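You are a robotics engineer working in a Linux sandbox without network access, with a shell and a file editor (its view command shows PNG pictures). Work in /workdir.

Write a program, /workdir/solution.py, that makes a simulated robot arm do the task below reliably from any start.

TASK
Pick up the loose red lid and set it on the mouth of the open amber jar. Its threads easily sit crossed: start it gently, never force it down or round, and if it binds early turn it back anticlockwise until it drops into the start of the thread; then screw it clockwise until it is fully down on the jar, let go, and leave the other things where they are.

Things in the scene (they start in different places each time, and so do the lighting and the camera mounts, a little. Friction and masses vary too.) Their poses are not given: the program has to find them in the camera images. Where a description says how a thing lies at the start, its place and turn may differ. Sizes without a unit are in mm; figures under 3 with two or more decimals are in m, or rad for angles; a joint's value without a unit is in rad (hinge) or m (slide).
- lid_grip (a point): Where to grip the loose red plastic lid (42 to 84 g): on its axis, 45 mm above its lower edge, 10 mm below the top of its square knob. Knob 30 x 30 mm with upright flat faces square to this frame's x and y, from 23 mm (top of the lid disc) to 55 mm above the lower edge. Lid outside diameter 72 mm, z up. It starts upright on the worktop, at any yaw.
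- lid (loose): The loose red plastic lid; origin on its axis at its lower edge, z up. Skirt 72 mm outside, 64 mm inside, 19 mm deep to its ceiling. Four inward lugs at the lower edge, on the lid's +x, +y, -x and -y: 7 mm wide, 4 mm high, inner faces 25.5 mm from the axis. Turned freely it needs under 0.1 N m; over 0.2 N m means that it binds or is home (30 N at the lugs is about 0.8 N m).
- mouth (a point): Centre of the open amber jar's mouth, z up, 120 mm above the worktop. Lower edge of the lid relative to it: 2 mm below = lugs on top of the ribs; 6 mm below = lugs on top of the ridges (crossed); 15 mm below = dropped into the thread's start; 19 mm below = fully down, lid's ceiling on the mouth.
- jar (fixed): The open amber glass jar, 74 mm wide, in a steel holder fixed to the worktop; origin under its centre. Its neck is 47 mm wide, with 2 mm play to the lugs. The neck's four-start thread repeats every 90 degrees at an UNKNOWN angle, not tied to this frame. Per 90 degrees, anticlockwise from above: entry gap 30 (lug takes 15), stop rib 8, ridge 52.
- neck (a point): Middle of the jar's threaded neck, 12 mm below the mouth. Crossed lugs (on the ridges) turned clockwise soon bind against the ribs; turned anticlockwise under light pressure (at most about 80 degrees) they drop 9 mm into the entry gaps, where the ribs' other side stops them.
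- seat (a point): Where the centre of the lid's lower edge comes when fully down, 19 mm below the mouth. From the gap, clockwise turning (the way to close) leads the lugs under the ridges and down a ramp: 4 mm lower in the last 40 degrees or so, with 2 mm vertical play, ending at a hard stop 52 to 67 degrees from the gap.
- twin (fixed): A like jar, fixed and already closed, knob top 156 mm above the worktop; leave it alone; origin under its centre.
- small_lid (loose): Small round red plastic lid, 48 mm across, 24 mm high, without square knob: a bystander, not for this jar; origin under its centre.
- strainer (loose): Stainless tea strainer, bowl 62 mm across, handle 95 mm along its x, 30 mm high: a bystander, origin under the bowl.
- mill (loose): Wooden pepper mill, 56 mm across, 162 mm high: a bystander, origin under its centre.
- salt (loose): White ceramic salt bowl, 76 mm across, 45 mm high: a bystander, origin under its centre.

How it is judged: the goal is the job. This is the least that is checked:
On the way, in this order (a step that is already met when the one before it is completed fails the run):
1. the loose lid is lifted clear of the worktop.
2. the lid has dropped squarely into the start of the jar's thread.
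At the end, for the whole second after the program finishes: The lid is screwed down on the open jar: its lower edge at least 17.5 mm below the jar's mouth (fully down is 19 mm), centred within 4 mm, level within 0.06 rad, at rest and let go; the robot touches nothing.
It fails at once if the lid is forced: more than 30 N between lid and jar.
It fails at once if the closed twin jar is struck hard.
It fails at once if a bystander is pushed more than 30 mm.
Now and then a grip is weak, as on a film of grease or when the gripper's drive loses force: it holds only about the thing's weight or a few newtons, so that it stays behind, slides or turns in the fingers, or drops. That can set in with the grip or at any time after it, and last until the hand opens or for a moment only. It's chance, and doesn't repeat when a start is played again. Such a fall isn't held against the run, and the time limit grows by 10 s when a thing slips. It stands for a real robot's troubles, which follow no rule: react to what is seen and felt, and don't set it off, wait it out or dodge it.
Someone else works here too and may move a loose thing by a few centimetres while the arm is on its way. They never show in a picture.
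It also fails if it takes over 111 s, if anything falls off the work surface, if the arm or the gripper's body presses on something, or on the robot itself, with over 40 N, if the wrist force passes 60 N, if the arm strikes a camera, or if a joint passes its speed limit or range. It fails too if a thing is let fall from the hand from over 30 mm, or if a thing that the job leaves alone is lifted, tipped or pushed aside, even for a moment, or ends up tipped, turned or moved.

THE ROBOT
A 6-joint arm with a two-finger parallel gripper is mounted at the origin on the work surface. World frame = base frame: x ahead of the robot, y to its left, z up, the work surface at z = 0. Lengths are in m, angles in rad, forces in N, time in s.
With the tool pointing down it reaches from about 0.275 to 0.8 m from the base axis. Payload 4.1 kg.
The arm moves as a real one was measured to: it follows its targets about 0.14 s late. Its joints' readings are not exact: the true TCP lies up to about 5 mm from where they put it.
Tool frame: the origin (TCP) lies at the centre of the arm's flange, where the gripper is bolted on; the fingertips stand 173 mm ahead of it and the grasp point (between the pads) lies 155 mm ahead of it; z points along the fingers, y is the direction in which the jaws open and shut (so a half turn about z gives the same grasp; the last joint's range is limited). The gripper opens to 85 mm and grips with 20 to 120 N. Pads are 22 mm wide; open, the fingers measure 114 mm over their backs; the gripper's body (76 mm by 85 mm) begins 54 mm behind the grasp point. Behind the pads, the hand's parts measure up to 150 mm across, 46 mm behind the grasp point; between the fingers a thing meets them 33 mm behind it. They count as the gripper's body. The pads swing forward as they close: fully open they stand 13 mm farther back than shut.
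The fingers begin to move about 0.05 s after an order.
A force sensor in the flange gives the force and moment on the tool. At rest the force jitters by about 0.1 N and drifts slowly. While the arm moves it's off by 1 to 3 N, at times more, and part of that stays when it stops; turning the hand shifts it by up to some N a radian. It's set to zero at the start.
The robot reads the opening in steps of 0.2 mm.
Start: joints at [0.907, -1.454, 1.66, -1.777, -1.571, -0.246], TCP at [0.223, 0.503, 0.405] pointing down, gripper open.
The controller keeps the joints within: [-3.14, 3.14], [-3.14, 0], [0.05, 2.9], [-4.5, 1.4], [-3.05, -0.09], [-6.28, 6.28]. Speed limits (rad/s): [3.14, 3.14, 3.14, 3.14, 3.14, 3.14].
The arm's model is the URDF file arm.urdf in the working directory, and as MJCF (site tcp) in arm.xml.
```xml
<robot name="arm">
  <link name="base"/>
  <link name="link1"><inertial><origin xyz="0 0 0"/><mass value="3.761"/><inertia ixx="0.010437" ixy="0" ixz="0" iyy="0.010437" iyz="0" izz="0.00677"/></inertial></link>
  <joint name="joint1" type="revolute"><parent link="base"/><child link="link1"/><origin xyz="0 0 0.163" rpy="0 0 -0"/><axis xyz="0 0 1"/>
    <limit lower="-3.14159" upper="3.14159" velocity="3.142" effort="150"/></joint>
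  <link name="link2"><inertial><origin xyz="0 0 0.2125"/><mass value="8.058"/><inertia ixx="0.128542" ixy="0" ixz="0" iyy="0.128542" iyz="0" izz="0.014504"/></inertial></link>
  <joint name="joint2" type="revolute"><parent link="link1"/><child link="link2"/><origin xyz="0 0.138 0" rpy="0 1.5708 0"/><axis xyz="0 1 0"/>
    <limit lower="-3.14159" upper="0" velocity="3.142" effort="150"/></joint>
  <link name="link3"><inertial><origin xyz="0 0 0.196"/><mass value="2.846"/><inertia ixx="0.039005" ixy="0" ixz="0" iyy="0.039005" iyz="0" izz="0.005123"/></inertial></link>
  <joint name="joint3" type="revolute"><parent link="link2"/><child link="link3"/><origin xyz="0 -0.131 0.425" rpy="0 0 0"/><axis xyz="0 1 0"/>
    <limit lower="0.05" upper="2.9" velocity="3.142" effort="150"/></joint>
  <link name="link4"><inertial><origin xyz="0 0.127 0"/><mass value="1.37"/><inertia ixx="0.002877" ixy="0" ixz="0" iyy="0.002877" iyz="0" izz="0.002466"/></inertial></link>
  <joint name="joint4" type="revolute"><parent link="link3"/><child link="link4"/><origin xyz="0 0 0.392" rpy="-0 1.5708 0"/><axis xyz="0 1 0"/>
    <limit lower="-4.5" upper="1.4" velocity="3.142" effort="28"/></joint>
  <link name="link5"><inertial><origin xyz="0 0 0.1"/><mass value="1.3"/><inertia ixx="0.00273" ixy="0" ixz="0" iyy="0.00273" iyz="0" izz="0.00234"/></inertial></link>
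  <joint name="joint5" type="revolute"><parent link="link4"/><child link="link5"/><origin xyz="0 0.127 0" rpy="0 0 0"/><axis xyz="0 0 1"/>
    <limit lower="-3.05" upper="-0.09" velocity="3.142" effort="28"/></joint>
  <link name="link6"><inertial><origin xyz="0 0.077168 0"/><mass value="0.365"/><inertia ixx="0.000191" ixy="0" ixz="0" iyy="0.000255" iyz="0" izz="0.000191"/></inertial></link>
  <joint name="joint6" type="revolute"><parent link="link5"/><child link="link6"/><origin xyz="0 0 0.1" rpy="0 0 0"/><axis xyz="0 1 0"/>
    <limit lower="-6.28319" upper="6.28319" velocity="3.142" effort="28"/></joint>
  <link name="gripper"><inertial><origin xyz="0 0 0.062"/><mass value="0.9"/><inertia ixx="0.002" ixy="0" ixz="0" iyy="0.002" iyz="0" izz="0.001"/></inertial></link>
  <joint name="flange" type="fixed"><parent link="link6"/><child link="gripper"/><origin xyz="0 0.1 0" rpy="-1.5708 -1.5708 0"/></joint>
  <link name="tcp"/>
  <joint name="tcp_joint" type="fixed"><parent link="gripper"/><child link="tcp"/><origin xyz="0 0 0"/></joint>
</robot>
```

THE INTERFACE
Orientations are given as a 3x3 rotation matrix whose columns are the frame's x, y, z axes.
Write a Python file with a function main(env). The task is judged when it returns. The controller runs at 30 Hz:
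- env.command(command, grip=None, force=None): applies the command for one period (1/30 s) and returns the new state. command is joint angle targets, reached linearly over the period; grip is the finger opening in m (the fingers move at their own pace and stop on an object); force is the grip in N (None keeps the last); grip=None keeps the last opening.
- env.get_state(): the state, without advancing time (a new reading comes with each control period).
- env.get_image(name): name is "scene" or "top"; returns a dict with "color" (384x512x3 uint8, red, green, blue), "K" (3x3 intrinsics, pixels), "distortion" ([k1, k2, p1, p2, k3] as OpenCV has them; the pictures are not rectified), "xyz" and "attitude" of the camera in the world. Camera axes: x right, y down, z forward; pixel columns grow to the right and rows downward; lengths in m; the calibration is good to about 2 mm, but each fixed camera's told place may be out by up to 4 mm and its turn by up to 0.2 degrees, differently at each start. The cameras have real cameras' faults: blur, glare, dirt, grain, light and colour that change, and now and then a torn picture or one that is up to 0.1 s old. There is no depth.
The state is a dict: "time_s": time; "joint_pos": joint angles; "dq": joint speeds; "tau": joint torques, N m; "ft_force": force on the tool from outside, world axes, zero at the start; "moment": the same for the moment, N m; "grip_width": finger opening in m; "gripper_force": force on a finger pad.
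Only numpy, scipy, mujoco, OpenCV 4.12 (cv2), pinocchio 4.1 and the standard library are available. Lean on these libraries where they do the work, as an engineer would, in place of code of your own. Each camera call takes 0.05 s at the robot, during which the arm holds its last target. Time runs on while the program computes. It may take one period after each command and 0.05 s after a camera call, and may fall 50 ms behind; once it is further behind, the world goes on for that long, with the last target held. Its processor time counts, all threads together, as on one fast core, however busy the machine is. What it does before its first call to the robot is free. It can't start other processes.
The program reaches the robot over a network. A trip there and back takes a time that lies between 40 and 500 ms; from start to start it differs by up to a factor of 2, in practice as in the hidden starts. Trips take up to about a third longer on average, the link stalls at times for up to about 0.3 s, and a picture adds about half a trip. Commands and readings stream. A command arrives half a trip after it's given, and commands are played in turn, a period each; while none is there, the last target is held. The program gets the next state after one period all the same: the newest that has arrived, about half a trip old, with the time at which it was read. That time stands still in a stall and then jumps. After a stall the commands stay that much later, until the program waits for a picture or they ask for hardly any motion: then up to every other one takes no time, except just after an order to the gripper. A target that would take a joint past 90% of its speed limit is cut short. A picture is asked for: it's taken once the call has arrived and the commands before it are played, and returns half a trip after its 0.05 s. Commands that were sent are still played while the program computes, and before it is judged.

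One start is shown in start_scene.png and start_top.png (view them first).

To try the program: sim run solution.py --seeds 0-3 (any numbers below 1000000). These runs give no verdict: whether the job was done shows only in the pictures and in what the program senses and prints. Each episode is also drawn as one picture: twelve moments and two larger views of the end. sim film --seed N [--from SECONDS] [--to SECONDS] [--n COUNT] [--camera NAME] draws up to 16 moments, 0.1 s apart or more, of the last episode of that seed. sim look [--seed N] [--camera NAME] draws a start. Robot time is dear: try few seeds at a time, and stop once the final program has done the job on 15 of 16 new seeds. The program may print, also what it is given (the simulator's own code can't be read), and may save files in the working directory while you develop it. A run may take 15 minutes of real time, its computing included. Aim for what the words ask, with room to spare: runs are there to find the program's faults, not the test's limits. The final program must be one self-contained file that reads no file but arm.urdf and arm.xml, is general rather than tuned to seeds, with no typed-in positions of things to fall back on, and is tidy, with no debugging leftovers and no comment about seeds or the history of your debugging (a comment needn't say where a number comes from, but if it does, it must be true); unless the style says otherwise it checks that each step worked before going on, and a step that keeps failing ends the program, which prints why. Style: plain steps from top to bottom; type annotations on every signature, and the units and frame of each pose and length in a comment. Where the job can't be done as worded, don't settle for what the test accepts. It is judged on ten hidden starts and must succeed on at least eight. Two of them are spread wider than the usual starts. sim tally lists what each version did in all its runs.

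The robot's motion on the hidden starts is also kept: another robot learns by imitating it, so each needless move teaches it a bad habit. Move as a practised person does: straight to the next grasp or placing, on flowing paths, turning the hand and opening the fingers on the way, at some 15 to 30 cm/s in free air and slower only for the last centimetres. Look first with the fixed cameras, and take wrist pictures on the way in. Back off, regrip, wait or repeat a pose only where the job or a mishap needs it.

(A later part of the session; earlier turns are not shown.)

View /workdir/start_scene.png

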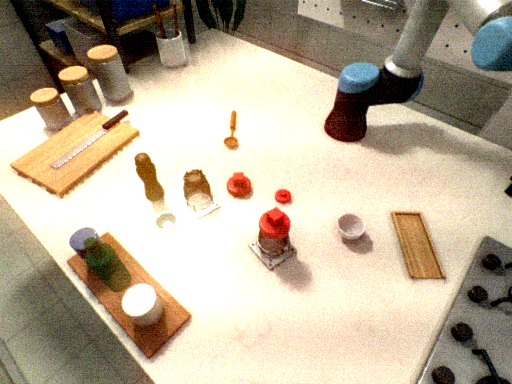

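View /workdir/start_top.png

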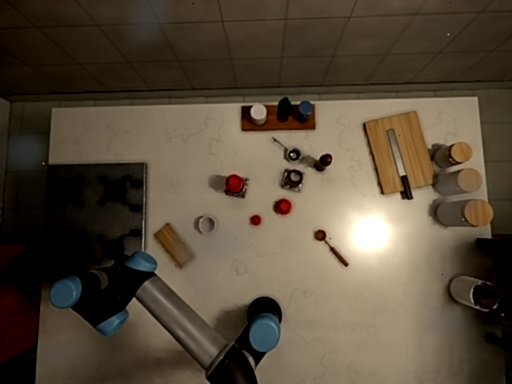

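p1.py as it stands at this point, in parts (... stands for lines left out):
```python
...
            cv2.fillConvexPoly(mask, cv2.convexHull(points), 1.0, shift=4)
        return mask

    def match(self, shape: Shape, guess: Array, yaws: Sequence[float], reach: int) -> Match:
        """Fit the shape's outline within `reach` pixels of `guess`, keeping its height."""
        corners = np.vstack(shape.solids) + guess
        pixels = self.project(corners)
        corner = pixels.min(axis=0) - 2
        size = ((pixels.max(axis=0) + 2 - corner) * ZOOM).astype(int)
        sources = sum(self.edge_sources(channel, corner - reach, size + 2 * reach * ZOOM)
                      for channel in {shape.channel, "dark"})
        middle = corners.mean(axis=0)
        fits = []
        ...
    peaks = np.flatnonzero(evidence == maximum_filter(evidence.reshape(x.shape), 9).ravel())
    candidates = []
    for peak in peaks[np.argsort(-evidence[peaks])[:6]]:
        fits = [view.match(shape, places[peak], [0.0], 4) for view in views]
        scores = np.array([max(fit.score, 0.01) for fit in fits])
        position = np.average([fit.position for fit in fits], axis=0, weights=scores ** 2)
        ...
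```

```bash
cd /workdir; python3 - <<'E'
s=open('p1.py').read()
s=s.replace('''    def match(self, shape: Shape, guess: Array, yaws: Sequence[float], reach: int) -> Match:
        """Fit the shape's outline within `reach` pixels of `guess`, keeping its height."""''','''    def match(self, shape: Shape, guess: Array, yaws: Sequence[float], reach: int,
              sharp: bool = True) -> Match:
        """Fit the shape's outline within `reach` pixels of `guess`, keeping its height.

        Colour edges tell things apart but are blurred; `sharp` adds the brightness edges.
        """''').replace('''{shape.channel, "dark"})''','''{shape.channel, "dark" if sharp else shape.channel})''').replace("[0.0], 4) for view","[0.0], 4, sharp=False) for view")
open('p1.py','w').write(s)
E
cat > e1.py <<'E'

import pickle
GR=0.155
class Arm:
    def __init__(s):
        s.m=mujoco.MjModel.from_xml_path('arm.xml');s.d=mujoco.MjData(s.m);s.log=[];s.tag=''
    def fk(s,q):
        s.d.qpos[:]=q;mujoco.mj_kinematics(s.m,s.d);R=s.d.site_xmat[0].reshape(3,3).copy()
        return s.d.site_xpos[0]+GR*R[:,2],R
    def ik(s,p,yaw):
        Rt=rot_z(yaw)@np.diag([1,-1,-1]);q=s.q.copy();J=np.zeros((6,6))
        for _ in range(3):
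            x,R=s.fk(q);mujoco.mj_comPos(s.m,s.d);mujoco.mj_jac(s.m,s.d,J[:3],J[3:],x,s.m.site_bodyid[0])
            q+=np.linalg.solve(J,np.r_[p-x,Rotation.from_matrix(Rt@R.T).as_rotvec()])
        return q
    def start(s,env):
        s.env=env;s.s=env.get_state();s.q=s.s['joint_pos'].copy();s.p,R=s.fk(s.q);s.yaw=np.arctan2(R[1,0],R[0,0])
    def send(s,p,yaw,grip=None,force=None):
        s.q=s.ik(p,yaw);s.p=np.array(p);s.yaw=yaw;s.s=st=s.env.command(s.q,grip,force)
        x,R=s.fk(st['joint_pos']);s.F=st['ft_force'];s.M=st['moment']
        s.log.append((s.tag,np.r_[st['time_s'],p,yaw,x,yaw+wrap(np.arctan2(R[1,0],R[0,0])-yaw,2*np.pi),s.F,s.M,st['grip_width'],st['gripper_force']]))
    def go(s,p,yaw,T,grip=None):
        p0,y0=s.p,s.yaw;n=int(T*30)
        for i in range(1,n+1):
            u=i/n;u=u**3*(10-15*u+6*u*u);s.send(p0+(p-p0)*u,y0+(yaw-y0)*u,grip)
    def wait(s,T,grip=None,force=None):
        for i in range(int(T*30)): s.send(s.p,s.yaw,grip,force)
    def probe(s,v,w,T,fl=6,ml=.2):
        F0,M0=s.F.copy(),s.M.copy()
        for i in range(int(T*30)):
            s.send(s.p+np.array(v)/30,s.yaw+w/30)
            if np.linalg.norm(s.F-F0)>fl or abs(s.M[2]-M0[2])>ml: break
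        s.wait(.7)
def main(env):
    a=Arm();a.start(env);pics=[]
    def pic(n):
        im=env.get_image(n);pics.append((a.tag,n,im,a.p,a.yaw));return View([im])
    try:
        V=[pic('scene'),pic('top')];Y=np.arange(0,90,3)*DEG
        tw,_=search(V,LID,SEAT_Z);jar,_=search(V,JAR,0,[tw]);lid,_=search(V,LID,0,[tw,jar])
        L=[v.match(LID,lid,Y[::3],3) for v in V];ly=Y[sum(v.knob_evidence(l.position,Y) for v,l in zip(V,L)).argmax()]
        J=V[0].match(JAR,jar,Y,3);lid=(L[0].position+L[1].position)/2
        print('start yaw',a.yaw,'lid',[l.position for l in L],ly/DEG,'jar',J)
        yaw=a.yaw+wrap(ly-a.yaw,QUARTER)
        a.tag='go';a.go(at_height(lid,.2),yaw,3,.06);a.go(at_height(lid,.16),yaw,.6);a.tag='hover';pic('scene');pic('top')
        a.tag='down';a.go(at_height(lid,.047),yaw,1.3);a.wait(.5);a.tag='close';a.wait(1.2,0.,20);pic('scene')
        a.tag='press';a.probe([0,0,-.002],0,2)
        a.tag='lift';a.go(at_height(lid,.225),yaw,1.5);a.wait(.5);pic('scene')
        d=V[0].centre-jar;y2=np.arctan2(d[1],d[0]);y2=yaw+wrap(y2-yaw,np.pi);y2+=wrap(J.yaw-y2,QUARTER)
        a.tag='carry';a.go(at_height(J.position,.225),y2,2);a.wait(.5);a.tag='over';v=pic('scene');pic('top')
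        m=v.match(LID,at_height(J.position,.225-.047),[y2],5);print('inhand',m,m.position-J.position,y2)
        c=J.position*2-m.position
        a.tag='lower';a.go(at_height(c,.047+.125),y2,1);a.wait(.6);pic('scene')
        a.tag='touch';a.probe([0,0,-.004],0,6,3);print('touch',a.p[2]-.047-.12,a.F)
        if a.p[2]-.047-.12<-.004:
            a.go(a.p+[0,0,.003],y2,.4);a.wait(.6);c=a.p.copy();mid=c.copy()
            for ax in(0,1):
                e=[]
                for sg in(1,-1):
                    a.tag=f'side{ax}{sg}';a.probe(np.eye(3)[ax]*sg*.002,0,3,2.5);e.append(a.p[ax]);a.go(mid,y2,.4);a.wait(.5)
                mid[ax]=np.mean(e);print(ax,(np.array(e)-c[ax])*1e3);a.go(mid,y2,.4);a.wait(.5)
            a.tag='acw';a.probe([0,0,0],5*DEG,4,6,.12);a.go(a.p,y2,.5);a.wait(.5)
        pic('scene')
    finally:
        pickle.dump((a.log,pics),open('data/exp.pkl','wb'))
E
cat p1.py e1.py > exp.py; sim run exp.py --seeds 3
cat > pl.py <<'E'
import pickle,numpy as np,sys
np.set_printoptions(suppress=True,linewidth=200,precision=3)
log,pics=pickle.load(open(sys.argv[1],'rb'))[:2]
k=int(sys.argv[2])
for i,(t,r) in enumerate(log):
    if i%k==0 and (len(sys.argv)<4 or t in sys.argv[3:]):
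        print(f'{t:8s}{r[0]:6.2f} c',*[f'{x*1e3:6.1f}' for x in r[1:4]],f'{np.degrees(r[4]):6.1f} m',*[f'{x*1e3:6.1f}' for x in r[5:8]],f'{np.degrees(r[8]):6.1f} F',*[f'{x:5.1f}' for x in r[9:12]],'M',*[f'{x:6.3f}' for x in r[12:15]],f'g {r[15]*1e3:.1f} {r[16]:.0f}')
E
python3 pl.py data/exp.pkl 5
```

```text
seed 3: ran (53.88 s, 0.05 s of it while the program computed)
  peaks (forces smoothed over 0.04 s; joint_speed as a share of its limit): {'wrist_N': 0.62, 'joint_speed': 0.78}; upsets: ['lid was moved 25 mm at 2.8 s']
  printed:
    start yaw 1.1530116730805926 lid [array([ 4.32325125e-01, -1.48932231e-01, -1.56125113e-17]), array([ 4.30466053e-01, -1.53002973e-01,  9.54097912e-17])] 21.0 jar Match(position=array([4.75084386e-01, 7.65943719e-02, 2.77555756e-17]), yaw=np.float64(1.361356816555577), score=np.float32(7.8048625))
    inhand Match(position=array([0.49022004, 0.07392072, 0.178     ]), yaw=np.float64(-0.20943951023931962), score=np.float32(0.8181172)) [ 0.01513565 -0.00267365  0.178     ] -0.20943951023931962
    touch -0.019000000000002362 [ 0.58790398 -2.59588971 -0.48661788]
    0 [ 6. -6.]
    1 [ 6. -6.]
seed 3 drawn, picture: /workdir/pics/film_15_3.png
1 run
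go        0.67 c  223.1  502.7  249.7   66.1 m  223.1  502.7  249.7   66.1 F   0.1   0.2   0.2 M -0.001  0.002 -0.003 g 85.4 0
go        0.83 c  223.7  500.9  249.6   66.2 m  223.1  502.7  249.7   66.1 F   0.1   0.1  -0.1 M  0.006  0.001 -0.003 g 85.4 0
go        1.00 c  226.3  492.8  248.9   66.7 m  223.2  502.6  249.7   66.1 F  -0.0   0.0  -0.1 M  0.007 -0.001  0.002 g 71.0 0
go        1.18 c  231.9  475.1  247.6   68.0 m  223.9  500.3  249.5   66.2 F  -0.0   0.4  -0.9 M  0.029  0.016  0.002 g 60.0 0
go        1.33 c  241.2  446.0  245.4   70.0 m  226.4  492.5  248.9   66.8 F  -0.3   0.3  -0.2 M  0.057  0.030 -0.004 g 60.0 0
go        1.50 c  254.1  405.5  242.3   72.7 m  232.0  475.0  247.6   68.0 F  -1.4   0.5  -1.4 M  0.063  0.031  0.009 g 60.0 0
go        1.68 c  270.3  354.6  238.4   76.2 m  241.9  444.7  245.4   70.1 F   0.2   0.3   0.1 M  0.065  0.030  0.006 g 60.0 0
go        1.84 c  289.2  295.2  233.9   80.3 m  255.1  404.2  242.4   72.9 F  -0.1  -2.1  -0.3 M  0.058  0.020  0.004 g 60.0 0
go        2.00 c  310.0  230.0  229.0   84.8 m  270.7  356.2  238.9   76.2 F  -1.4   1.3   0.8 M  0.046  0.025  0.006 g 60.0 0
go        2.17 c  331.6  162.2  223.8   89.5 m  290.7  294.3  234.2   80.4 F  -1.4   1.8  -2.1 M  0.029  0.028  0.011 g 60.0 0
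go        2.33 c  353.0   95.1  218.7   94.1 m  310.5  233.0  229.5   84.6 F   0.3   2.1  -0.6 M  0.020  0.013  0.010 g 60.0 0
go        2.51 c  373.1   31.9  213.9   98.4 m  333.2  162.5  224.0   89.5 F  -2.1  -0.4  -0.8 M -0.012  0.007  0.014 g 60.0 0
go        2.67 c  391.1  -24.4  209.6  102.3 m  353.4   99.2  219.1   93.8 F   0.4   1.5  -4.2 M -0.032 -0.013  0.012 g 60.0 0
go        2.84 c  406.0  -71.3  206.1  105.5 m  374.1   33.2  214.1   98.3 F   0.2   0.4   0.2 M -0.039 -0.018  0.001 g 60.0 0
go        3.01 c  417.5 -107.3  203.3  108.0 m  391.6  -22.8  209.9  102.2 F  -2.1  -0.1  -0.8 M -0.063 -0.014  0.003 g 60.0 0
go        3.17 c  425.3 -131.7  201.5  109.7 m  405.5  -67.6  206.5  105.3 F  -1.5   0.8  -1.1 M -0.070 -0.012  0.006 g 60.0 0
go        3.34 c  429.6 -145.4  200.4  110.6 m  417.3 -105.8  203.5  107.9 F  -2.1  -0.8  -1.7 M -0.072 -0.008  0.006 g 60.0 0
go        3.50 c  431.2 -150.4  200.0  111.0 m  424.7 -129.4  201.6  109.5 F  -1.8  -0.5  -0.7 M -0.089 -0.013  0.009 g 60.0 0
go        3.67 c  431.4 -151.0  199.9  111.0 m  429.3 -144.3  200.5  110.5 F  -2.2   0.1  -0.9 M -0.066  0.005  0.024 g 60.0 0
go        3.84 c  431.4 -151.0  191.6  111.0 m  431.0 -149.8  200.1  110.9 F  -1.8   0.7  -0.5 M -0.030  0.003  0.019 g 60.0 0
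go        4.01 c  431.4 -151.0  171.9  111.0 m  431.4 -150.9  199.4  111.0 F  -1.4   0.5   0.2 M -0.009  0.006  0.012 g 60.0 0
go        4.17 c  431.4 -151.0  160.5  111.0 m  431.5 -151.1  191.0  111.0 F  -1.0   0.7   0.3 M -0.002  0.008  0.007 g 60.0 0
down      5.05 c  431.4 -151.0  159.5  111.0 m  431.4 -151.0  160.0  111.0 F  -1.8   0.6  -0.1 M -0.013  0.010  0.011 g 60.0 0
down      5.22 c  431.4 -151.0  153.0  111.0 m  431.4 -151.0  160.0  111.0 F  -2.2   0.7  -0.2 M -0.007  0.014  0.013 g 60.0 0
down      5.38 c  431.4 -151.0  136.3  111.0 m  431.4 -151.0  159.1  111.0 F  -1.2   0.1   0.3 M -0.017  0.010  0.013 g 60.0 0
down      5.55 c  431.4 -151.0  111.6  111.0 m  431.5 -151.0  151.9  111.0 F  -0.7  -0.1  -0.3 M -0.006  0.010  0.011 g 60.0 0
down      5.70 c  431.4 -151.0   84.9  111.0 m  431.6 -151.1  137.4  111.0 F  -1.9   1.5   1.1 M -0.007  0.008  0.009 g 60.0 0
down      5.88 c  431.4 -151.0   62.8  111.0 m  431.6 -151.1  111.2  111.0 F  -2.7   2.0  -0.4 M -0.022  0.015  0.017 g 60.0 0
down      6.03 c  431.4 -151.0   50.2  111.0 m  431.6 -151.1   87.7  111.0 F  -2.1   0.2  -0.1 M -0.012  0.012  0.015 g 60.0 0
down      6.21 c  431.4 -151.0   47.0  111.0 m  431.4 -151.0   64.6  111.0 F  -2.0  -0.9   0.1 M -0.019  0.011  0.012 g 60.0 0
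down      6.38 c  431.4 -151.0   47.0  111.0 m  431.3 -150.9   51.7  111.0 F  -1.8   0.9  -1.4 M -0.014  0.013  0.015 g 60.0 0
down      6.55 c  431.4 -151.0   47.0  111.0 m  431.3 -150.9   47.5  111.0 F  -1.7   0.5  -0.2 M -0.007  0.009  0.012 g 60.0 0
down      6.71 c  431.4 -151.0   47.0  111.0 m  431.4 -150.9   47.0  111.0 F  -1.5   0.6   0.3 M -0.003  0.015  0.011 g 60.0 0
close     6.88 c  431.4 -151.0   47.0  111.0 m  431.4 -151.0   47.0  111.0 F  -1.6   0.6   0.5 M -0.004  0.014  0.010 g 60.0 0
close     7.04 c  431.4 -151.0   47.0  111.0 m  431.4 -151.0   47.0  111.0 F  -1.6   0.4   0.3 M -0.006  0.007  0.012 g 55.3 0
close     7.21 c  431.4 -151.0   47.0  111.0 m  431.4 -151.0   47.0  111.0 F  -1.7   0.8   0.5 M -0.005  0.012  0.015 g 30.6 0
close     7.32 c  431.4 -151.0   47.0  111.0 m  431.4 -151.0   47.0  111.0 F  -1.9   0.6   0.3 M -0.021  0.040  0.012 g 14.2 0
close     7.54 c  431.4 -151.0   47.0  111.0 m  431.4 -151.0   47.0  111.0 F  -1.7   0.5   0.6 M -0.006  0.012  0.017 g 0.0 0
close     7.71 c  431.4 -151.0   47.0  111.0 m  431.4 -151.0   47.0  111.0 F  -1.8   0.6   0.6 M -0.009  0.012  0.014 g 0.0 0
close     7.88 c  431.4 -151.0   47.0  111.0 m  431.4 -151.0   47.0  111.0 F  -1.6   0.5   0.7 M -0.008  0.013  0.012 g 0.0 0
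press     8.39 c  431.4 -151.0   46.8  111.0 m  431.4 -151.0   47.0  111.0 F  -1.6   0.3   0.5 M -0.007  0.009  0.014 g 0.0 0
press     8.57 c  431.4 -151.0   46.5  111.0 m  431.4 -151.0   47.0  111.0 F  -1.7   0.5   0.3 M -0.004  0.014  0.015 g 0.0 0
press     8.72 c  431.4 -151.0   46.1  111.0 m  431.4 -151.0   46.8  111.0 F  -1.5   0.7   0.4 M -0.004  0.015  0.015 g 0.0 0
press     8.90 c  431.4 -151.0   45.8  111.0 m  431.4 -150.9   46.4  111.0 F  -1.7   0.7   0.0 M -0.003  0.012  0.020 g 0.0 0
press     9.06 c  431.4 -151.0   45.5  111.0 m  431.4 -151.0   46.1  111.0 F  -1.8   0.9   0.0 M  0.001  0.012  0.015 g 0.0 0
press     9.23 c  431.4 -151.0   45.1  111.0 m  431.4 -151.0   45.8  111.0 F  -1.7   0.6  -0.1 M -0.004  0.011  0.013 g 0.0 0
press     9.40 c  431.4 -151.0   44.8  111.0 m  431.4 -151.0   45.5  111.0 F  -2.0   0.5   0.1 M -0.008  0.014  0.019 g 0.0 0
press     9.56 c  431.4 -151.0   44.5  111.0 m  431.4 -151.0   45.1  111.0 F  -1.7   0.1   0.4 M -0.008  0.013  0.018 g 0.0 0
press     9.73 c  431.4 -151.0   44.1  111.0 m  431.4 -151.0   44.8  111.0 F  -1.7   0.4   0.2 M -0.007  0.015  0.016 g 0.0 0
press     9.90 c  431.4 -151.0   43.8  111.0 m  431.4 -151.0   44.5  111.0 F  -1.8   0.4   0.4 M -0.007  0.010  0.016 g 0.0 0
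press    10.06 c  431.4 -151.0   43.5  111.0 m  431.4 -151.0   44.2  111.0 F  -1.9   0.7   0.2 M -0.006  0.008  0.014 g 0.0 0
press    10.22 c  431.4 -151.0   43.1  111.0 m  431.4 -151.0   43.8  111.0 F  -1.3   0.6   0.4 M -0.009  0.012  0.014 g 0.0 0
press    10.39 c  431.4 -151.0   43.0  111.0 m  431.4 -151.0   43.5  111.0 F  -1.8   0.5   0.0 M -0.010  0.014  0.009 g 0.0 0
press    10.56 c  431.4 -151.0   43.0  111.0 m  431.4 -151.0   43.1  111.0 F  -1.9   0.8  -0.1 M -0.008  0.011  0.017 g 0.0 0
press    10.72 c  431.4 -151.0   43.0  111.0 m  431.4 -151.0   43.0  111.0 F  -1.6   0.4  -0.6 M -0.014  0.016  0.009 g 0.0 0
press    10.88 c  431.4 -151.0   43.0  111.0 m  431.4 -151.0   43.0  111.0 F  -1.8   0.2  -0.1 M -0.009  0.013  0.016 g 0.0 0
lift     11.07 c  431.4 -151.0   43.1  111.0 m  431.4 -151.0   43.0  111.0 F  -1.8   0.4  -0.3 M -0.009  0.015  0.015 g 0.0 0
lift     11.22 c  431.4 -151.0   48.4  111.0 m  431.4 -151.0   43.0  111.0 F  -1.9   0.6  -0.2 M -0.009  0.014  0.015 g 0.0 0
lift     11.39 c  431.4 -151.0   65.2  111.0 m  431.4 -150.9   43.4  111.0 F  -1.9   0.1  -0.3 M -0.011  0.017  0.018 g 0.0 0
lift     11.55 c  431.4 -151.0   93.9  111.0 m  431.3 -150.9   48.4  111.0 F  -1.6   0.1  -1.2 M -0.023  0.011  0.013 g 0.0 0
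lift     11.72 c  431.4 -151.0  130.2  111.0 m  431.4 -150.9   65.2  111.0 F  -1.5   0.8  -1.8 M -0.023  0.011  0.022 g 0.0 0
lift     11.89 c  431.4 -151.0  167.2  111.0 m  431.5 -151.1   93.1  111.0 F   0.0   0.7  -1.5 M -0.018  0.002  0.016 g 0.0 0
lift     12.06 c  431.4 -151.0  197.9  111.0 m  431.7 -151.2  128.4  111.0 F  -1.6   0.0  -1.7 M -0.023  0.006  0.012 g 0.0 0
lift     12.23 c  431.4 -151.0  217.3  111.0 m  431.8 -151.3  166.6  111.0 F  -1.5  -0.7  -0.0 M -0.026 -0.003  0.007 g 0.0 0
lift     12.39 c  431.4 -151.0  224.5  111.0 m  431.7 -151.2  195.5  111.0 F  -1.4   1.4  -0.0 M -0.015  0.008  0.013 g 0.0 0
lift     12.57 c  431.4 -151.0  225.0  111.0 m  431.6 -151.1  216.0  111.0 F  -0.7   0.2  -0.4 M -0.017  0.003 -0.000 g 0.0 0
lift     12.73 c  431.4 -151.0  225.0  111.0 m  431.5 -151.0  223.6  111.0 F  -1.7   0.1  -0.9 M -0.034  0.013  0.014 g 0.0 0
lift     12.89 c  431.4 -151.0  225.0  111.0 m  431.4 -151.0  224.9  111.0 F  -1.9   0.2  -1.1 M -0.017  0.014  0.019 g 0.0 0
carry    13.43 c  431.4 -150.9  225.0  111.0 m  431.4 -151.0  225.0  111.0 F  -2.2   0.6  -1.0 M -0.021  0.017  0.018 g 0.0 0
carry    13.59 c  432.0 -148.0  225.0  109.4 m  431.4 -151.0  225.0  111.0 F  -1.8   0.4  -1.3 M -0.016  0.020  0.014 g 0.0 0
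carry    13.76 c  433.9 -137.8  225.0  103.9 m  431.5 -150.7  225.0  110.9 F  -2.4   0.1  -0.7 M -0.035  0.022  0.022 g 0.0 0
carry    13.93 c  437.6 -118.7  225.0   93.6 m  432.1 -147.5  225.0  109.1 F  -1.4   0.0  -1.0 M -0.060  0.020  0.010 g 0.0 0
carry    14.10 c  442.8  -91.4  225.0   78.8 m  434.1 -136.8  225.0  103.3 F  -2.7  -0.0  -0.4 M -0.071  0.008  0.009 g 0.0 0
carry    14.26 c  449.2  -58.4  225.0   61.0 m  437.6 -119.0  225.0   93.6 F  -1.7  -0.4  -1.6 M -0.079  0.010  0.009 g 0.0 0
carry    14.43 c  456.0  -23.0  225.0   41.8 m  442.9  -92.3  225.0   79.2 F  -0.2  -0.4   0.2 M -0.058  0.010 -0.002 g 0.0 0
carry    14.59 c  462.5   10.8  225.0   23.6 m  449.2  -59.9  225.0   61.7 F   0.1  -2.0  -0.4 M -0.043  0.002 -0.009 g 0.0 0
carry    14.76 c  468.0   39.5  225.0    8.1 m  455.9  -25.0  225.0   42.8 F   0.2   0.8  -0.1 M -0.028 -0.004 -0.014 g 0.0 0
carry    14.93 c  472.0   60.3  225.0   -3.2 m  462.3    8.6  225.0   24.7 F  -0.6  -2.5  -0.8 M -0.012 -0.017 -0.021 g 0.0 0
carry    15.09 c  474.2   72.2  225.0   -9.6 m  467.7   37.3  225.0    9.3 F   0.0  -2.8  -0.3 M  0.002 -0.021 -0.023 g 0.0 0
carry    15.25 c  475.0   76.3  225.0  -11.9 m  471.5   57.6  225.0   -1.7 F  -0.6  -2.4  -0.9 M  0.013 -0.022 -0.029 g 0.0 0
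carry    15.43 c  475.1   76.6  225.0  -12.0 m  474.1   71.3  225.0   -9.0 F   0.4  -3.1  -0.6 M -0.010 -0.016 -0.031 g 0.0 0
carry    15.58 c  475.1   76.6  225.0  -12.0 m  474.9   75.6  225.0  -11.4 F  -0.0  -2.4  -0.9 M -0.022 -0.006 -0.024 g 0.0 0
carry    15.76 c  475.1   76.6  225.0  -12.0 m  475.1   76.5  225.0  -11.9 F   1.1  -3.2  -0.4 M -0.042 -0.022 -0.018 g 0.0 0
lower    16.63 c  475.0   76.6  224.9  -12.0 m  475.1   76.6  225.0  -12.0 F   1.0  -3.3  -0.1 M -0.049 -0.018 -0.023 g 0.0 0
lower    16.81 c  473.8   76.8  220.4  -12.0 m  475.1   76.6  225.0  -12.0 F   0.8  -3.4  -0.1 M -0.043 -0.017 -0.023 g 0.0 0
lower    16.97 c  470.3   77.4  208.2  -12.0 m  475.0   76.6  224.6  -12.0 F   0.7  -3.0   0.3 M -0.042 -0.030 -0.019 g 0.0 0
lower    17.14 c  465.6   78.3  192.0  -12.0 m  473.6   76.9  219.6  -12.0 F   0.9  -1.9  -0.7 M -0.047 -0.031 -0.016 g 0.0 0
lower    17.30 c  461.8   78.9  178.5  -12.0 m  470.4   77.4  208.4  -12.0 F   0.6  -3.2  -0.6 M -0.044 -0.017 -0.022 g 0.0 0
lower    17.47 c  460.1   79.2  172.5  -12.0 m  466.0   78.2  192.8  -12.0 F   0.7  -3.3  -1.1 M -0.040 -0.008 -0.024 g 0.0 0
lower    17.63 c  459.9   79.3  172.0  -12.0 m  462.2   78.9  179.7  -12.0 F   0.6  -3.2  -0.4 M -0.045 -0.002 -0.022 g 0.0 0
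lower    17.80 c  459.9   79.3  172.0  -12.0 m  460.3   79.2  173.4  -12.0 F   0.5  -2.5   0.1 M -0.037 -0.011 -0.015 g 0.0 0
lower    17.97 c  459.9   79.3  172.0  -12.0 m  460.0   79.3  172.1  -12.0 F   0.7  -2.7   0.1 M -0.039 -0.020 -0.013 g 0.0 0
lower    18.13 c  459.9   79.3  172.0  -12.0 m  459.9   79.3  172.0  -12.0 F   0.7  -2.9  -0.1 M -0.045 -0.012 -0.018 g 0.0 0
touch    18.67 c  459.9   79.3  171.5  -12.0 m  459.9   79.3  172.0  -12.0 F   1.0  -2.6  -0.1 M -0.045 -0.020 -0.017 g 0.0 0
touch    18.82 c  459.9   79.3  170.8  -12.0 m  460.0   79.3  172.0  -12.0 F   0.8  -2.7  -0.1 M -0.041 -0.018 -0.014 g 0.0 0
touch    19.00 c  459.9   79.3  170.1  -12.0 m  459.9   79.3  171.4  -12.0 F   0.8  -2.8  -0.1 M -0.033 -0.015 -0.015 g 0.0 0
touch    19.16 c  459.9   79.3  169.5  -12.0 m  459.9   79.3  170.8  -12.0 F   0.5  -2.8  -0.6 M -0.042 -0.015 -0.018 g 0.0 0
touch    19.32 c  459.9   79.3  168.8  -12.0 m  459.9   79.3  170.2  -12.0 F   0.4  -3.0   0.2 M -0.050 -0.014 -0.024 g 0.0 0
touch    19.50 c  459.9   79.3  168.1  -12.0 m  460.0   79.3  169.5  -12.0 F   0.2  -3.4   0.0 M -0.048 -0.013 -0.024 g 0.0 0
touch    19.67 c  459.9   79.3  167.5  -12.0 m  459.9   79.3  168.8  -12.0 F   0.4  -3.0  -0.1 M -0.050 -0.013 -0.019 g 0.0 0
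touch    19.83 c  459.9   79.3  166.8  -12.0 m  459.9   79.3  168.1  -12.0 F   0.7  -3.0   0.1 M -0.041 -0.017 -0.015 g 0.0 0
touch    19.99 c  459.9   79.3  166.1  -12.0 m  459.9   79.3  167.5  -12.0 F   0.6  -2.2   0.4 M -0.038 -0.015 -0.014 g 0.0 0
touch    20.16 c  459.9   79.3  165.5  -12.0 m  460.0   79.3  166.8  -12.0 F   0.2  -2.7  -0.1 M -0.040 -0.013 -0.015 g 0.0 0
touch    20.32 c  459.9   79.3  164.8  -12.0 m  460.0   79.3  166.2  -12.0 F  -0.0  -2.6   0.2 M -0.042  0.002 -0.020 g 0.0 0
touch    20.50 c  459.9   79.3  164.1  -12.0 m  460.0   79.3  165.5  -12.0 F  -0.1  -2.5  -0.4 M -0.032 -0.012 -0.020 g 0.0 0
touch    20.67 c  459.9   79.3  163.5  -12.0 m  460.0   79.3  164.8  -12.0 F  -0.1  -3.0  -0.1 M -0.038 -0.010 -0.019 g 0.0 0
touch    20.82 c  459.9   79.3  162.8  -12.0 m  460.0   79.3  164.2  -12.0 F  -0.1  -2.5  -0.5 M -0.038 -0.002 -0.020 g 0.0 0
touch    20.99 c  459.9   79.3  162.1  -12.0 m  460.0   79.3  163.5  -12.0 F   0.1  -2.6  -0.2 M -0.039 -0.012 -0.023 g 0.0 0
touch    21.16 c  459.9   79.3  161.5  -12.0 m  459.9   79.3  162.8  -12.0 F   0.2  -2.8  -0.2 M -0.041 -0.011 -0.024 g 0.0 0
touch    21.32 c  459.9   79.3  160.8  -12.0 m  459.9   79.3  162.2  -12.0 F   0.4  -2.8   0.2 M -0.045 -0.012 -0.020 g 0.0 0
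touch    21.50 c  459.9   79.3  160.1  -12.0 m  459.9   79.3  161.5  -12.0 F   0.4  -2.9   0.1 M -0.043 -0.010 -0.023 g 0.0 0
touch    21.66 c  459.9   79.3  159.5  -12.0 m  459.9   79.3  160.8  -12.0 F  -0.0  -3.2   0.0 M -0.044 -0.013 -0.021 g 0.0 0
< truncated lines 123-186 >
...51.0  -12.0 m  457.6   79.3  151.0  -12.0 F   0.7  -2.7  -0.8 M -0.040 -0.005 -0.018 g 0.0 0
side0-1  32.50 c  456.6   79.3  151.0  -12.0 m  457.3   79.3  151.0  -12.0 F   0.4  -2.9  -1.0 M -0.046 -0.006 -0.016 g 0.0 0
side0-1  32.66 c  456.3   79.3  151.0  -12.0 m  457.0   79.3  151.0  -12.0 F   0.4  -3.0  -0.8 M -0.042 -0.010 -0.022 g 0.0 0
side0-1  32.83 c  455.9   79.3  151.0  -12.0 m  456.6   79.3  151.0  -12.0 F   0.3  -2.7  -0.5 M -0.042 -0.009 -0.018 g 0.0 0
side0-1  32.99 c  455.6   79.3  151.0  -12.0 m  456.3   79.3  151.0  -12.0 F   0.7  -3.0  -0.5 M -0.046 -0.014 -0.017 g 0.0 0
side0-1  33.16 c  455.3   79.3  151.0  -12.0 m  456.0   79.3  151.0  -12.0 F   1.0  -2.9  -0.5 M -0.043 -0.021 -0.017 g 0.0 0
side0-1  33.33 c  454.9   79.3  151.0  -12.0 m  455.6   79.3  151.0  -12.0 F   1.0  -2.5  -0.4 M -0.035 -0.017 -0.017 g 0.0 0
side0-1  33.49 c  454.6   79.3  151.0  -12.0 m  455.3   79.3  151.0  -12.0 F   0.5  -2.6  -0.5 M -0.038 -0.008 -0.013 g 0.0 0
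side0-1  33.66 c  454.3   79.3  151.0  -12.0 m  455.0   79.3  151.0  -12.0 F   0.8  -2.4  -0.7 M -0.040 -0.014 -0.018 g 0.0 0
side0-1  33.83 c  453.9   79.3  151.0  -12.0 m  454.6   79.3  151.0  -12.0 F   0.8  -2.5  -0.6 M -0.036 -0.011 -0.019 g 0.0 0
side0-1  33.99 c  453.9   79.3  151.0  -12.0 m  454.3   79.3  151.0  -12.0 F   0.6  -2.4  -0.9 M -0.038 -0.017 -0.011 g 0.0 0
side0-1  34.16 c  453.9   79.3  151.0  -12.0 m  454.0   79.3  151.0  -12.0 F   1.0  -2.6  -0.8 M -0.045 -0.010 -0.018 g 0.0 0
side0-1  34.33 c  453.9   79.3  151.0  -12.0 m  454.0   79.3  151.0  -12.0 F   1.1  -2.3  -0.6 M -0.038 -0.015 -0.013 g 0.0 0
side0-1  34.50 c  453.9   79.3  151.0  -12.0 m  454.0   79.3  151.0  -12.0 F   0.7  -2.8  -0.6 M -0.035 -0.014 -0.015 g 0.0 0
side0-1  34.65 c  455.2   79.3  151.0  -12.0 m  453.9   79.3  151.0  -12.0 F   0.7  -2.1  -0.8 M -0.036 -0.016 -0.016 g 0.0 0
side0-1  34.83 c  459.3   79.3  151.0  -12.0 m  454.0   79.3  151.0  -12.0 F   0.6  -2.5  -1.0 M -0.040 -0.005 -0.011 g 0.0 0
side0-1  35.00 c  459.9   79.3  151.0  -12.0 m  455.6   79.3  151.0  -12.0 F   0.5  -2.5  -0.8 M -0.042  0.011 -0.022 g 0.0 0
side0-1  35.16 c  459.9   79.3  151.0  -12.0 m  458.8   79.3  151.0  -12.0 F  -0.4  -2.6  -0.5 M -0.042 -0.026 -0.017 g 0.0 0
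side0-1  35.33 c  459.9   79.3  151.0  -12.0 m  459.8   79.3  151.0  -12.0 F  -0.3  -2.7  -0.6 M -0.047 -0.007 -0.018 g 0.0 0
side0-1  35.49 c  459.9   79.3  151.0  -12.0 m  460.0   79.3  151.0  -12.0 F  -0.5  -3.2   0.1 M -0.040 -0.006 -0.022 g 0.0 0
side0-1  35.66 c  459.9   79.3  151.0  -12.0 m  459.9   79.3  151.0  -12.0 F  -0.2  -2.9  -0.2 M -0.048 -0.007 -0.024 g 0.0 0
side0-1  35.83 c  459.9   79.3  151.0  -12.0 m  459.9   79.3  151.0  -12.0 F  -0.1  -2.6  -0.1 M -0.043 -0.007 -0.017 g 0.0 0
side0-1  35.98 c  459.9   79.3  151.0  -12.0 m  460.0   79.3  151.0  -12.0 F  -0.4  -2.7  -0.3 M -0.044  0.003 -0.021 g 0.0 0
side0-1  36.16 c  459.9   79.3  151.0  -12.0 m  459.9   79.3  151.0  -12.0 F  -0.2  -2.9  -0.2 M -0.043  0.000 -0.019 g 0.0 0
side0-1  36.33 c  459.9   79.3  151.0  -12.0 m  459.9   79.3  151.0  -12.0 F  -0.2  -2.8  -0.4 M -0.048 -0.005 -0.021 g 0.0 0
side11   36.49 c  459.9   79.6  151.0  -12.0 m  459.9   79.3  151.0  -12.0 F  -0.3  -2.8  -0.2 M -0.041 -0.003 -0.027 g 0.0 0
side11   36.66 c  459.9   79.9  151.0  -12.0 m  460.0   79.3  151.0  -12.0 F  -0.7  -2.7  -0.1 M -0.048 -0.002 -0.021 g 0.0 0
side11   36.83 c  459.9   80.3  151.0  -12.0 m  460.0   79.6  151.0  -12.0 F  -0.5  -3.0  -0.0 M -0.035 -0.002 -0.025 g 0.0 0
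side11   36.99 c  459.9   80.6  151.0  -12.0 m  460.0   79.9  151.0  -12.0 F   0.1  -3.3  -0.4 M -0.044 -0.005 -0.028 g 0.0 0
side11   37.17 c  459.9   80.9  151.0  -12.0 m  459.9   80.3  151.0  -12.0 F   0.3  -2.8  -0.4 M -0.044 -0.013 -0.014 g 0.0 0
side11   37.33 c  459.9   81.3  151.0  -12.0 m  459.9   80.6  151.0  -12.0 F   0.2  -3.0   0.0 M -0.044 -0.009 -0.023 g 0.0 0
side11   37.49 c  459.9   81.6  151.0  -12.0 m  459.9   80.9  151.0  -12.0 F   0.6  -2.8  -0.1 M -0.042 -0.015 -0.018 g 0.0 0
side11   37.66 c  459.9   81.9  151.0  -12.0 m  459.9   81.2  151.0  -12.0 F   0.6  -3.2  -0.2 M -0.043 -0.011 -0.018 g 0.0 0
side11   37.83 c  459.9   82.3  151.0  -12.0 m  460.0   81.6  151.0  -12.0 F   0.3  -3.2  -0.6 M -0.045 -0.008 -0.023 g 0.0 0
side11   37.99 c  459.9   82.6  151.0  -12.0 m  459.9   81.9  151.0  -12.0 F   0.4  -3.0  -0.0 M -0.039 -0.004 -0.021 g 0.0 0
side11   38.16 c  459.9   82.9  151.0  -12.0 m  459.9   82.2  151.0  -12.0 F   0.1  -3.0  -0.3 M -0.043 -0.004 -0.027 g 0.0 0
side11   38.33 c  459.9   83.3  151.0  -12.0 m  460.0   82.6  151.0  -12.0 F   0.1  -3.5  -0.9 M -0.048 -0.006 -0.025 g 0.0 0
side11   38.49 c  459.9   83.6  151.0  -12.0 m  459.9   82.9  151.0  -12.0 F   0.2  -3.6  -0.5 M -0.059 -0.005 -0.024 g 0.0 0
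side11   38.67 c  459.9   83.9  151.0  -12.0 m  460.0   83.3  151.0  -12.0 F   0.2  -3.4  -0.1 M -0.056 -0.012 -0.026 g 0.0 0
side11   38.83 c  459.9   84.3  151.0  -12.0 m  459.9   83.6  151.0  -12.0 F   0.4  -3.5  -0.2 M -0.047 -0.013 -0.027 g 0.0 0
side11   38.99 c  459.9   84.6  151.0  -12.0 m  460.0   83.9  151.0  -12.0 F   0.3  -3.1  -0.5 M -0.039 -0.013 -0.020 g 0.0 0
side11   39.16 c  459.9   84.9  151.0  -12.0 m  460.0   84.2  151.0  -12.0 F   0.4  -3.2  -0.3 M -0.045 -0.015 -0.019 g 0.0 0
side11   39.33 c  459.9   85.3  151.0  -12.0 m  459.9   84.6  151.0  -12.0 F   0.6  -2.9   0.0 M -0.048 -0.017 -0.020 g 0.0 0
side11   39.48 c  459.9   85.3  151.0  -12.0 m  459.9   84.9  151.0  -12.0 F   0.3  -2.9  -0.3 M -0.038 -0.011 -0.013 g 0.0 0
side11   39.67 c  459.9   85.3  151.0  -12.0 m  459.9   85.2  151.0  -12.0 F   0.2  -2.9   0.1 M -0.046 -0.018 -0.021 g 0.0 0
side11   39.83 c  459.9   85.3  151.0  -12.0 m  460.0   85.3  151.0  -12.0 F   0.1  -2.9   0.2 M -0.046 -0.011 -0.022 g 0.0 0
side11   40.00 c  459.9   85.3  151.0  -12.0 m  459.9   85.3  151.0  -12.0 F   0.0  -2.8   0.0 M -0.050 -0.007 -0.021 g 0.0 0
side11   40.16 c  459.9   84.0  151.0  -12.0 m  459.9   85.3  151.0  -12.0 F   0.2  -3.2   0.4 M -0.044 -0.014 -0.020 g 0.0 0
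side11   40.33 c  459.9   79.9  151.0  -12.0 m  460.0   85.2  151.0  -12.0 F   0.6  -3.2  -0.0 M -0.047 -0.012 -0.021 g 0.0 0
side11   40.49 c  459.9   79.3  151.0  -12.0 m  459.9   83.7  151.0  -12.0 F   0.7  -3.0  -0.2 M -0.035 -0.018 -0.019 g 0.0 0
side11   40.66 c  459.9   79.3  151.0  -12.0 m  460.0   80.4  151.0  -12.0 F   0.5  -2.7  -0.2 M -0.064 -0.007 -0.015 g 0.0 0
side11   40.83 c  459.9   79.3  151.0  -12.0 m  459.9   79.4  151.0  -12.0 F  -0.2  -2.1  -0.3 M -0.044 -0.004 -0.015 g 0.0 0
side1-1  41.00 c  459.9   79.1  151.0  -12.0 m  460.0   79.3  151.0  -12.0 F  -0.1  -2.1  -0.1 M -0.038 -0.003 -0.016 g 0.0 0
side1-1  41.16 c  459.9   78.8  151.0  -12.0 m  460.0   79.3  151.0  -12.0 F  -0.1  -2.3  -0.3 M -0.031  0.001 -0.016 g 0.0 0
side1-1  41.33 c  459.9   78.5  151.0  -12.0 m  460.0   79.1  151.0  -12.0 F  -0.4  -2.1  -0.2 M -0.028 -0.000 -0.014 g 0.0 0
side1-1  41.49 c  459.9   78.1  151.0  -12.0 m  459.9   78.8  151.0  -12.0 F  -0.0  -2.4  -0.7 M -0.034 -0.008 -0.017 g 0.0 0
side1-1  41.67 c  459.9   77.8  151.0  -12.0 m  460.0   78.5  151.0  -12.0 F  -0.3  -2.2  -0.6 M -0.035 -0.002 -0.017 g 0.0 0
side1-1  41.82 c  459.9   77.5  151.0  -12.0 m  459.9   78.2  151.0  -12.0 F  -0.0  -2.5  -0.4 M -0.039 -0.005 -0.014 g 0.0 0
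side1-1  41.99 c  459.9   77.1  151.0  -12.0 m  459.9   77.8  151.0  -12.0 F  -0.1  -2.3  -0.1 M -0.040 -0.002 -0.010 g 0.0 0
side1-1  42.16 c  459.9   76.8  151.0  -12.0 m  459.9   77.5  151.0  -12.0 F  -0.1  -2.4  -0.3 M -0.042 -0.009 -0.019 g 0.0 0
side1-1  42.33 c  459.9   76.5  151.0  -12.0 m  460.0   77.1  151.0  -12.0 F   0.2  -2.4  -0.9 M -0.038  0.000 -0.015 g 0.0 0
side1-1  42.49 c  459.9   76.1  151.0  -12.0 m  460.0   76.8  151.0  -12.0 F   0.1  -2.3  -0.8 M -0.037 -0.005 -0.018 g 0.0 0
side1-1  42.66 c  459.9   75.8  151.0  -12.0 m  460.0   76.5  151.0  -12.0 F   0.3  -1.9  -0.4 M -0.027 -0.006 -0.015 g 0.0 0
side1-1  42.83 c  459.9   75.5  151.0  -12.0 m  459.9   76.2  151.0  -12.0 F   0.3  -2.2  -0.5 M -0.039 -0.004 -0.013 g 0.0 0
side1-1  42.99 c  459.9   75.1  151.0  -12.0 m  459.9   75.8  151.0  -12.0 F  -0.1  -1.8  -0.7 M -0.034 -0.006 -0.011 g 0.0 0
side1-1  43.16 c  459.9   74.8  151.0  -12.0 m  459.9   75.5  151.0  -12.0 F   0.2  -2.1  -0.4 M -0.034 -0.004 -0.018 g 0.0 0
side1-1  43.33 c  459.9   74.5  151.0  -12.0 m  459.9   75.1  151.0  -12.0 F   0.0  -2.4  -0.3 M -0.038 -0.000 -0.017 g 0.0 0
side1-1  43.48 c  459.9   74.1  151.0  -12.0 m  460.0   74.8  151.0  -12.0 F   0.1  -2.3  -0.3 M -0.034 -0.010 -0.017 g 0.0 0
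side1-1  43.66 c  459.9   73.8  151.0  -12.0 m  459.9   74.5  151.0  -12.0 F   0.1  -2.5  -0.2 M -0.037 -0.010 -0.021 g 0.0 0
side1-1  43.83 c  459.9   73.5  151.0  -12.0 m  459.9   74.1  151.0  -12.0 F  -0.2  -2.6  -0.7 M -0.037  0.001 -0.011 g 0.0 0
side1-1  44.00 c  459.9   73.3  151.0  -12.0 m  459.9   73.8  151.0  -12.0 F  -0.1  -2.2  -0.3 M -0.027 -0.005 -0.017 g 0.0 0
side1-1  44.16 c  459.9   73.3  151.0  -12.0 m  459.9   73.5  151.0  -12.0 F  -0.3  -2.0  -0.6 M -0.034 -0.006 -0.014 g 0.0 0
side1-1  44.33 c  459.9   73.3  151.0  -12.0 m  459.9   73.3  151.0  -12.0 F  -0.1  -1.9  -0.3 M -0.033 -0.004 -0.014 g 0.0 0
side1-1  44.48 c  459.9   73.3  151.0  -12.0 m  459.9   73.3  151.0  -12.0 F   0.0  -2.3  -0.4 M -0.033 -0.005 -0.012 g 0.0 0
side1-1  44.66 c  459.9   73.3  151.0  -12.0 m  460.0   73.3  151.0  -12.0 F   0.1  -2.1  -0.4 M -0.034 -0.004 -0.013 g 0.0 0
side1-1  44.83 c  459.9   76.3  151.0  -12.0 m  459.9   73.3  151.0  -12.0 F  -0.2  -2.2  -0.5 M -0.032 -0.000 -0.020 g 0.0 0
side1-1  44.98 c  459.9   79.2  151.0  -12.0 m  460.0   73.5  151.0  -12.0 F  -0.2  -2.2  -0.4 M -0.049 -0.005 -0.014 g 0.0 0
side1-1  45.16 c  459.9   79.3  151.0  -12.0 m  460.0   76.2  151.0  -12.0 F   0.7  -2.7  -1.0 M -0.045 -0.007 -0.016 g 0.0 0
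side1-1  45.33 c  459.9   79.3  151.0  -12.0 m  460.0   78.8  151.0  -12.0 F   0.3  -2.7  -0.7 M -0.023 -0.006 -0.021 g 0.0 0
side1-1  45.50 c  459.9   79.3  151.0  -12.0 m  460.0   79.2  151.0  -12.0 F  -0.1  -2.5  -0.4 M -0.031 -0.008 -0.018 g 0.0 0
side1-1  45.66 c  459.9   79.3  151.0  -12.0 m  459.9   79.3  151.0  -12.0 F   0.2  -2.4  -0.6 M -0.039 -0.002 -0.023 g 0.0 0
side1-1  45.83 c  459.9   79.3  151.0  -12.0 m  459.9   79.3  151.0  -12.0 F   0.3  -2.5  -0.9 M -0.039 -0.002 -0.022 g 0.0 0
side1-1  45.99 c  459.9   79.3  151.0  -12.0 m  460.0   79.3  151.0  -12.0 F   0.2  -2.5  -1.0 M -0.039 -0.010 -0.015 g 0.0 0
side1-1  46.16 c  459.9   79.3  151.0  -12.0 m  460.0   79.3  151.0  -12.0 F   0.3  -2.5  -1.0 M -0.035 -0.007 -0.019 g 0.0 0
side1-1  46.33 c  459.9   79.3  151.0  -12.0 m  459.9   79.3  151.0  -12.0 F   0.5  -2.5  -0.6 M -0.037 -0.006 -0.021 g 0.0 0
acw      46.49 c  459.9   79.3  151.0  -11.7 m  459.9   79.3  151.0  -12.0 F   0.4  -2.4  -0.7 M -0.044 -0.002 -0.017 g 0.0 0
acw      46.66 c  459.9   79.3  151.0  -10.8 m  459.9   79.3  151.0  -12.0 F   0.2  -2.6  -1.0 M -0.038 -0.010 -0.016 g 0.0 0
acw      46.83 c  459.9   79.3  151.0  -10.0 m  459.9   79.3  151.0  -11.6 F   0.7  -2.7  -0.9 M -0.044 -0.010 -0.023 g 0.0 0
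acw      46.98 c  459.9   79.3  151.0   -9.2 m  459.9   79.3  151.0  -10.9 F   0.5  -3.0  -0.8 M -0.038 -0.007 -0.020 g 0.0 0
acw      47.17 c  459.9   79.3  151.0   -8.3 m  459.9   79.3  151.0  -10.0 F   1.0  -2.8  -0.9 M -0.043 -0.011 -0.021 g 0.0 0
acw      47.33 c  459.9   79.3  151.0   -7.5 m  460.0   79.3  151.0   -9.2 F  -0.1  -3.3  -1.1 M -0.046  0.002 -0.025 g 0.0 0
acw      47.49 c  459.9   79.3  151.0   -6.7 m  460.0   79.2  151.0   -8.4 F   0.4  -3.3  -1.0 M -0.050 -0.004 -0.021 g 0.0 0
acw      47.67 c  459.9   79.3  151.0   -5.8 m  460.0   79.3  151.0   -7.5 F   0.0  -3.6  -0.8 M -0.047 -0.006 -0.025 g 0.0 0
acw      47.83 c  459.9   79.3  151.0   -5.0 m  459.9   79.3  151.0   -6.7 F   0.6  -3.2  -0.3 M -0.043 -0.018 -0.020 g 0.0 0
acw      47.99 c  459.9   79.3  151.0   -4.2 m  459.9   79.3  151.0   -5.9 F   0.6  -2.7  -1.2 M -0.046 -0.006 -0.022 g 0.0 0
acw      48.17 c  459.9   79.3  151.0   -3.3 m  459.9   79.3  151.0   -5.0 F  -0.0  -3.1  -0.6 M -0.043 -0.005 -0.021 g 0.0 0
acw      48.33 c  459.9   79.3  151.0   -2.5 m  460.0   79.3  151.0   -4.2 F   0.7  -2.4  -0.6 M -0.043 -0.012 -0.021 g 0.0 0
acw      48.50 c  459.9   79.3  151.0   -1.7 m  459.9   79.3  151.0   -3.3 F   0.5  -2.2  -0.6 M -0.035 -0.012 -0.018 g 0.0 0
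acw      48.65 c  459.9   79.3  151.0   -0.8 m  459.9   79.3  151.0   -2.6 F   0.0  -2.4  -0.4 M -0.039 -0.007 -0.020 g 0.0 0
acw      48.83 c  459.9   79.3  151.0   -0.0 m  460.0   79.3  151.0   -1.7 F   0.8  -2.5  -0.5 M -0.041 -0.008 -0.026 g 0.0 0
acw      48.99 c  459.9   79.3  151.0    0.8 m  459.9   79.3  151.0   -0.9 F   1.0  -3.2  -0.8 M -0.046 -0.011 -0.022 g 0.0 0
acw      49.17 c  459.9   79.3  151.0    1.7 m  460.0   79.3  151.0   -0.0 F   1.2  -2.8  -0.8 M -0.045 -0.018 -0.026 g 0.0 0
acw      49.33 c  459.9   79.3  151.0    2.5 m  459.9   79.3  151.0    0.8 F   0.4  -3.4  -0.2 M -0.052 -0.016 -0.021 g 0.0 0
acw      49.49 c  459.9   79.3  151.0    3.3 m  460.0   79.3  151.0    1.6 F   0.7  -2.6  -0.0 M -0.043 -0.020 -0.023 g 0.0 0
acw      49.66 c  459.9   79.3  151.0    4.2 m  460.0   79.3  151.0    2.5 F   0.7  -3.0  -0.1 M -0.044 -0.018 -0.020 g 0.0 0
acw      49.83 c  459.9   79.3  151.0    5.0 m  459.9   79.3  151.0    3.3 F   0.6  -2.9  -0.6 M -0.047 -0.018 -0.019 g 0.0 0
acw      50.00 c  459.9   79.3  151.0    5.8 m  460.0   79.3  151.0    4.2 F   0.8  -2.5  -1.1 M -0.040 -0.009 -0.013 g 0.0 0
acw      50.16 c  459.9   79.3  151.0    6.7 m  459.9   79.3  151.0    5.0 F   0.6  -2.7  -0.4 M -0.044 -0.010 -0.026 g 0.0 0
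acw      50.32 c  459.9   79.3  151.0    7.5 m  459.9   79.3  151.0    5.7 F   0.4  -2.6  -0.6 M -0.038 -0.007 -0.019 g 0.0 0
acw      50.49 c  459.9   79.3  151.0    8.0 m  459.9   79.3  151.0    6.6 F   0.7  -2.5  -0.5 M -0.037 -0.012 -0.020 g 0.0 0
acw      50.66 c  459.9   79.3  151.0    8.0 m  460.0   79.3  151.0    7.5 F   0.9  -2.1  -1.0 M -0.038 -0.016 -0.022 g 0.0 0
acw      50.83 c  459.9   79.3  151.0    8.0 m  460.0   79.3  151.0    7.9 F   0.7  -2.3  -0.6 M -0.037 -0.009 -0.019 g 0.0 0
acw      51.00 c  459.9   79.3  151.0    8.0 m  459.9   79.3  151.0    8.0 F   0.1  -2.1  -1.1 M -0.037 -0.004 -0.018 g 0.0 0
acw      51.17 c  459.9   79.3  151.0    7.9 m  459.9   79.3  151.0    8.0 F   0.3  -2.3  -0.7 M -0.039 -0.015 -0.020 g 0.0 0
acw      51.33 c  459.9   79.3  151.0    1.7 m  460.0   79.3  151.0    8.0 F   0.5  -2.2  -0.6 M -0.036 -0.011 -0.021 g 0.0 0
acw      51.49 c  459.9   79.3  151.0   -9.6 m  459.9   79.3  151.0    7.5 F   0.5  -2.7  -0.8 M -0.039 -0.012 -0.023 g 0.0 0
acw      51.66 c  459.9   79.3  151.0  -12.0 m  460.0   79.3  151.0    1.2 F  -0.2  -3.4  -1.1 M -0.054 -0.011 -0.030 g 0.0 0
acw      51.83 c  459.9   79.3  151.0  -12.0 m  460.0   79.3  151.0   -8.3 F   0.1  -2.8  -0.4 M -0.040 -0.005 -0.021 g 0.0 0
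acw      52.00 c  459.9   79.3  151.0  -12.0 m  459.9   79.3  151.0  -11.6 F   0.1  -2.7  -0.4 M -0.041 -0.012 -0.023 g 0.0 0
```

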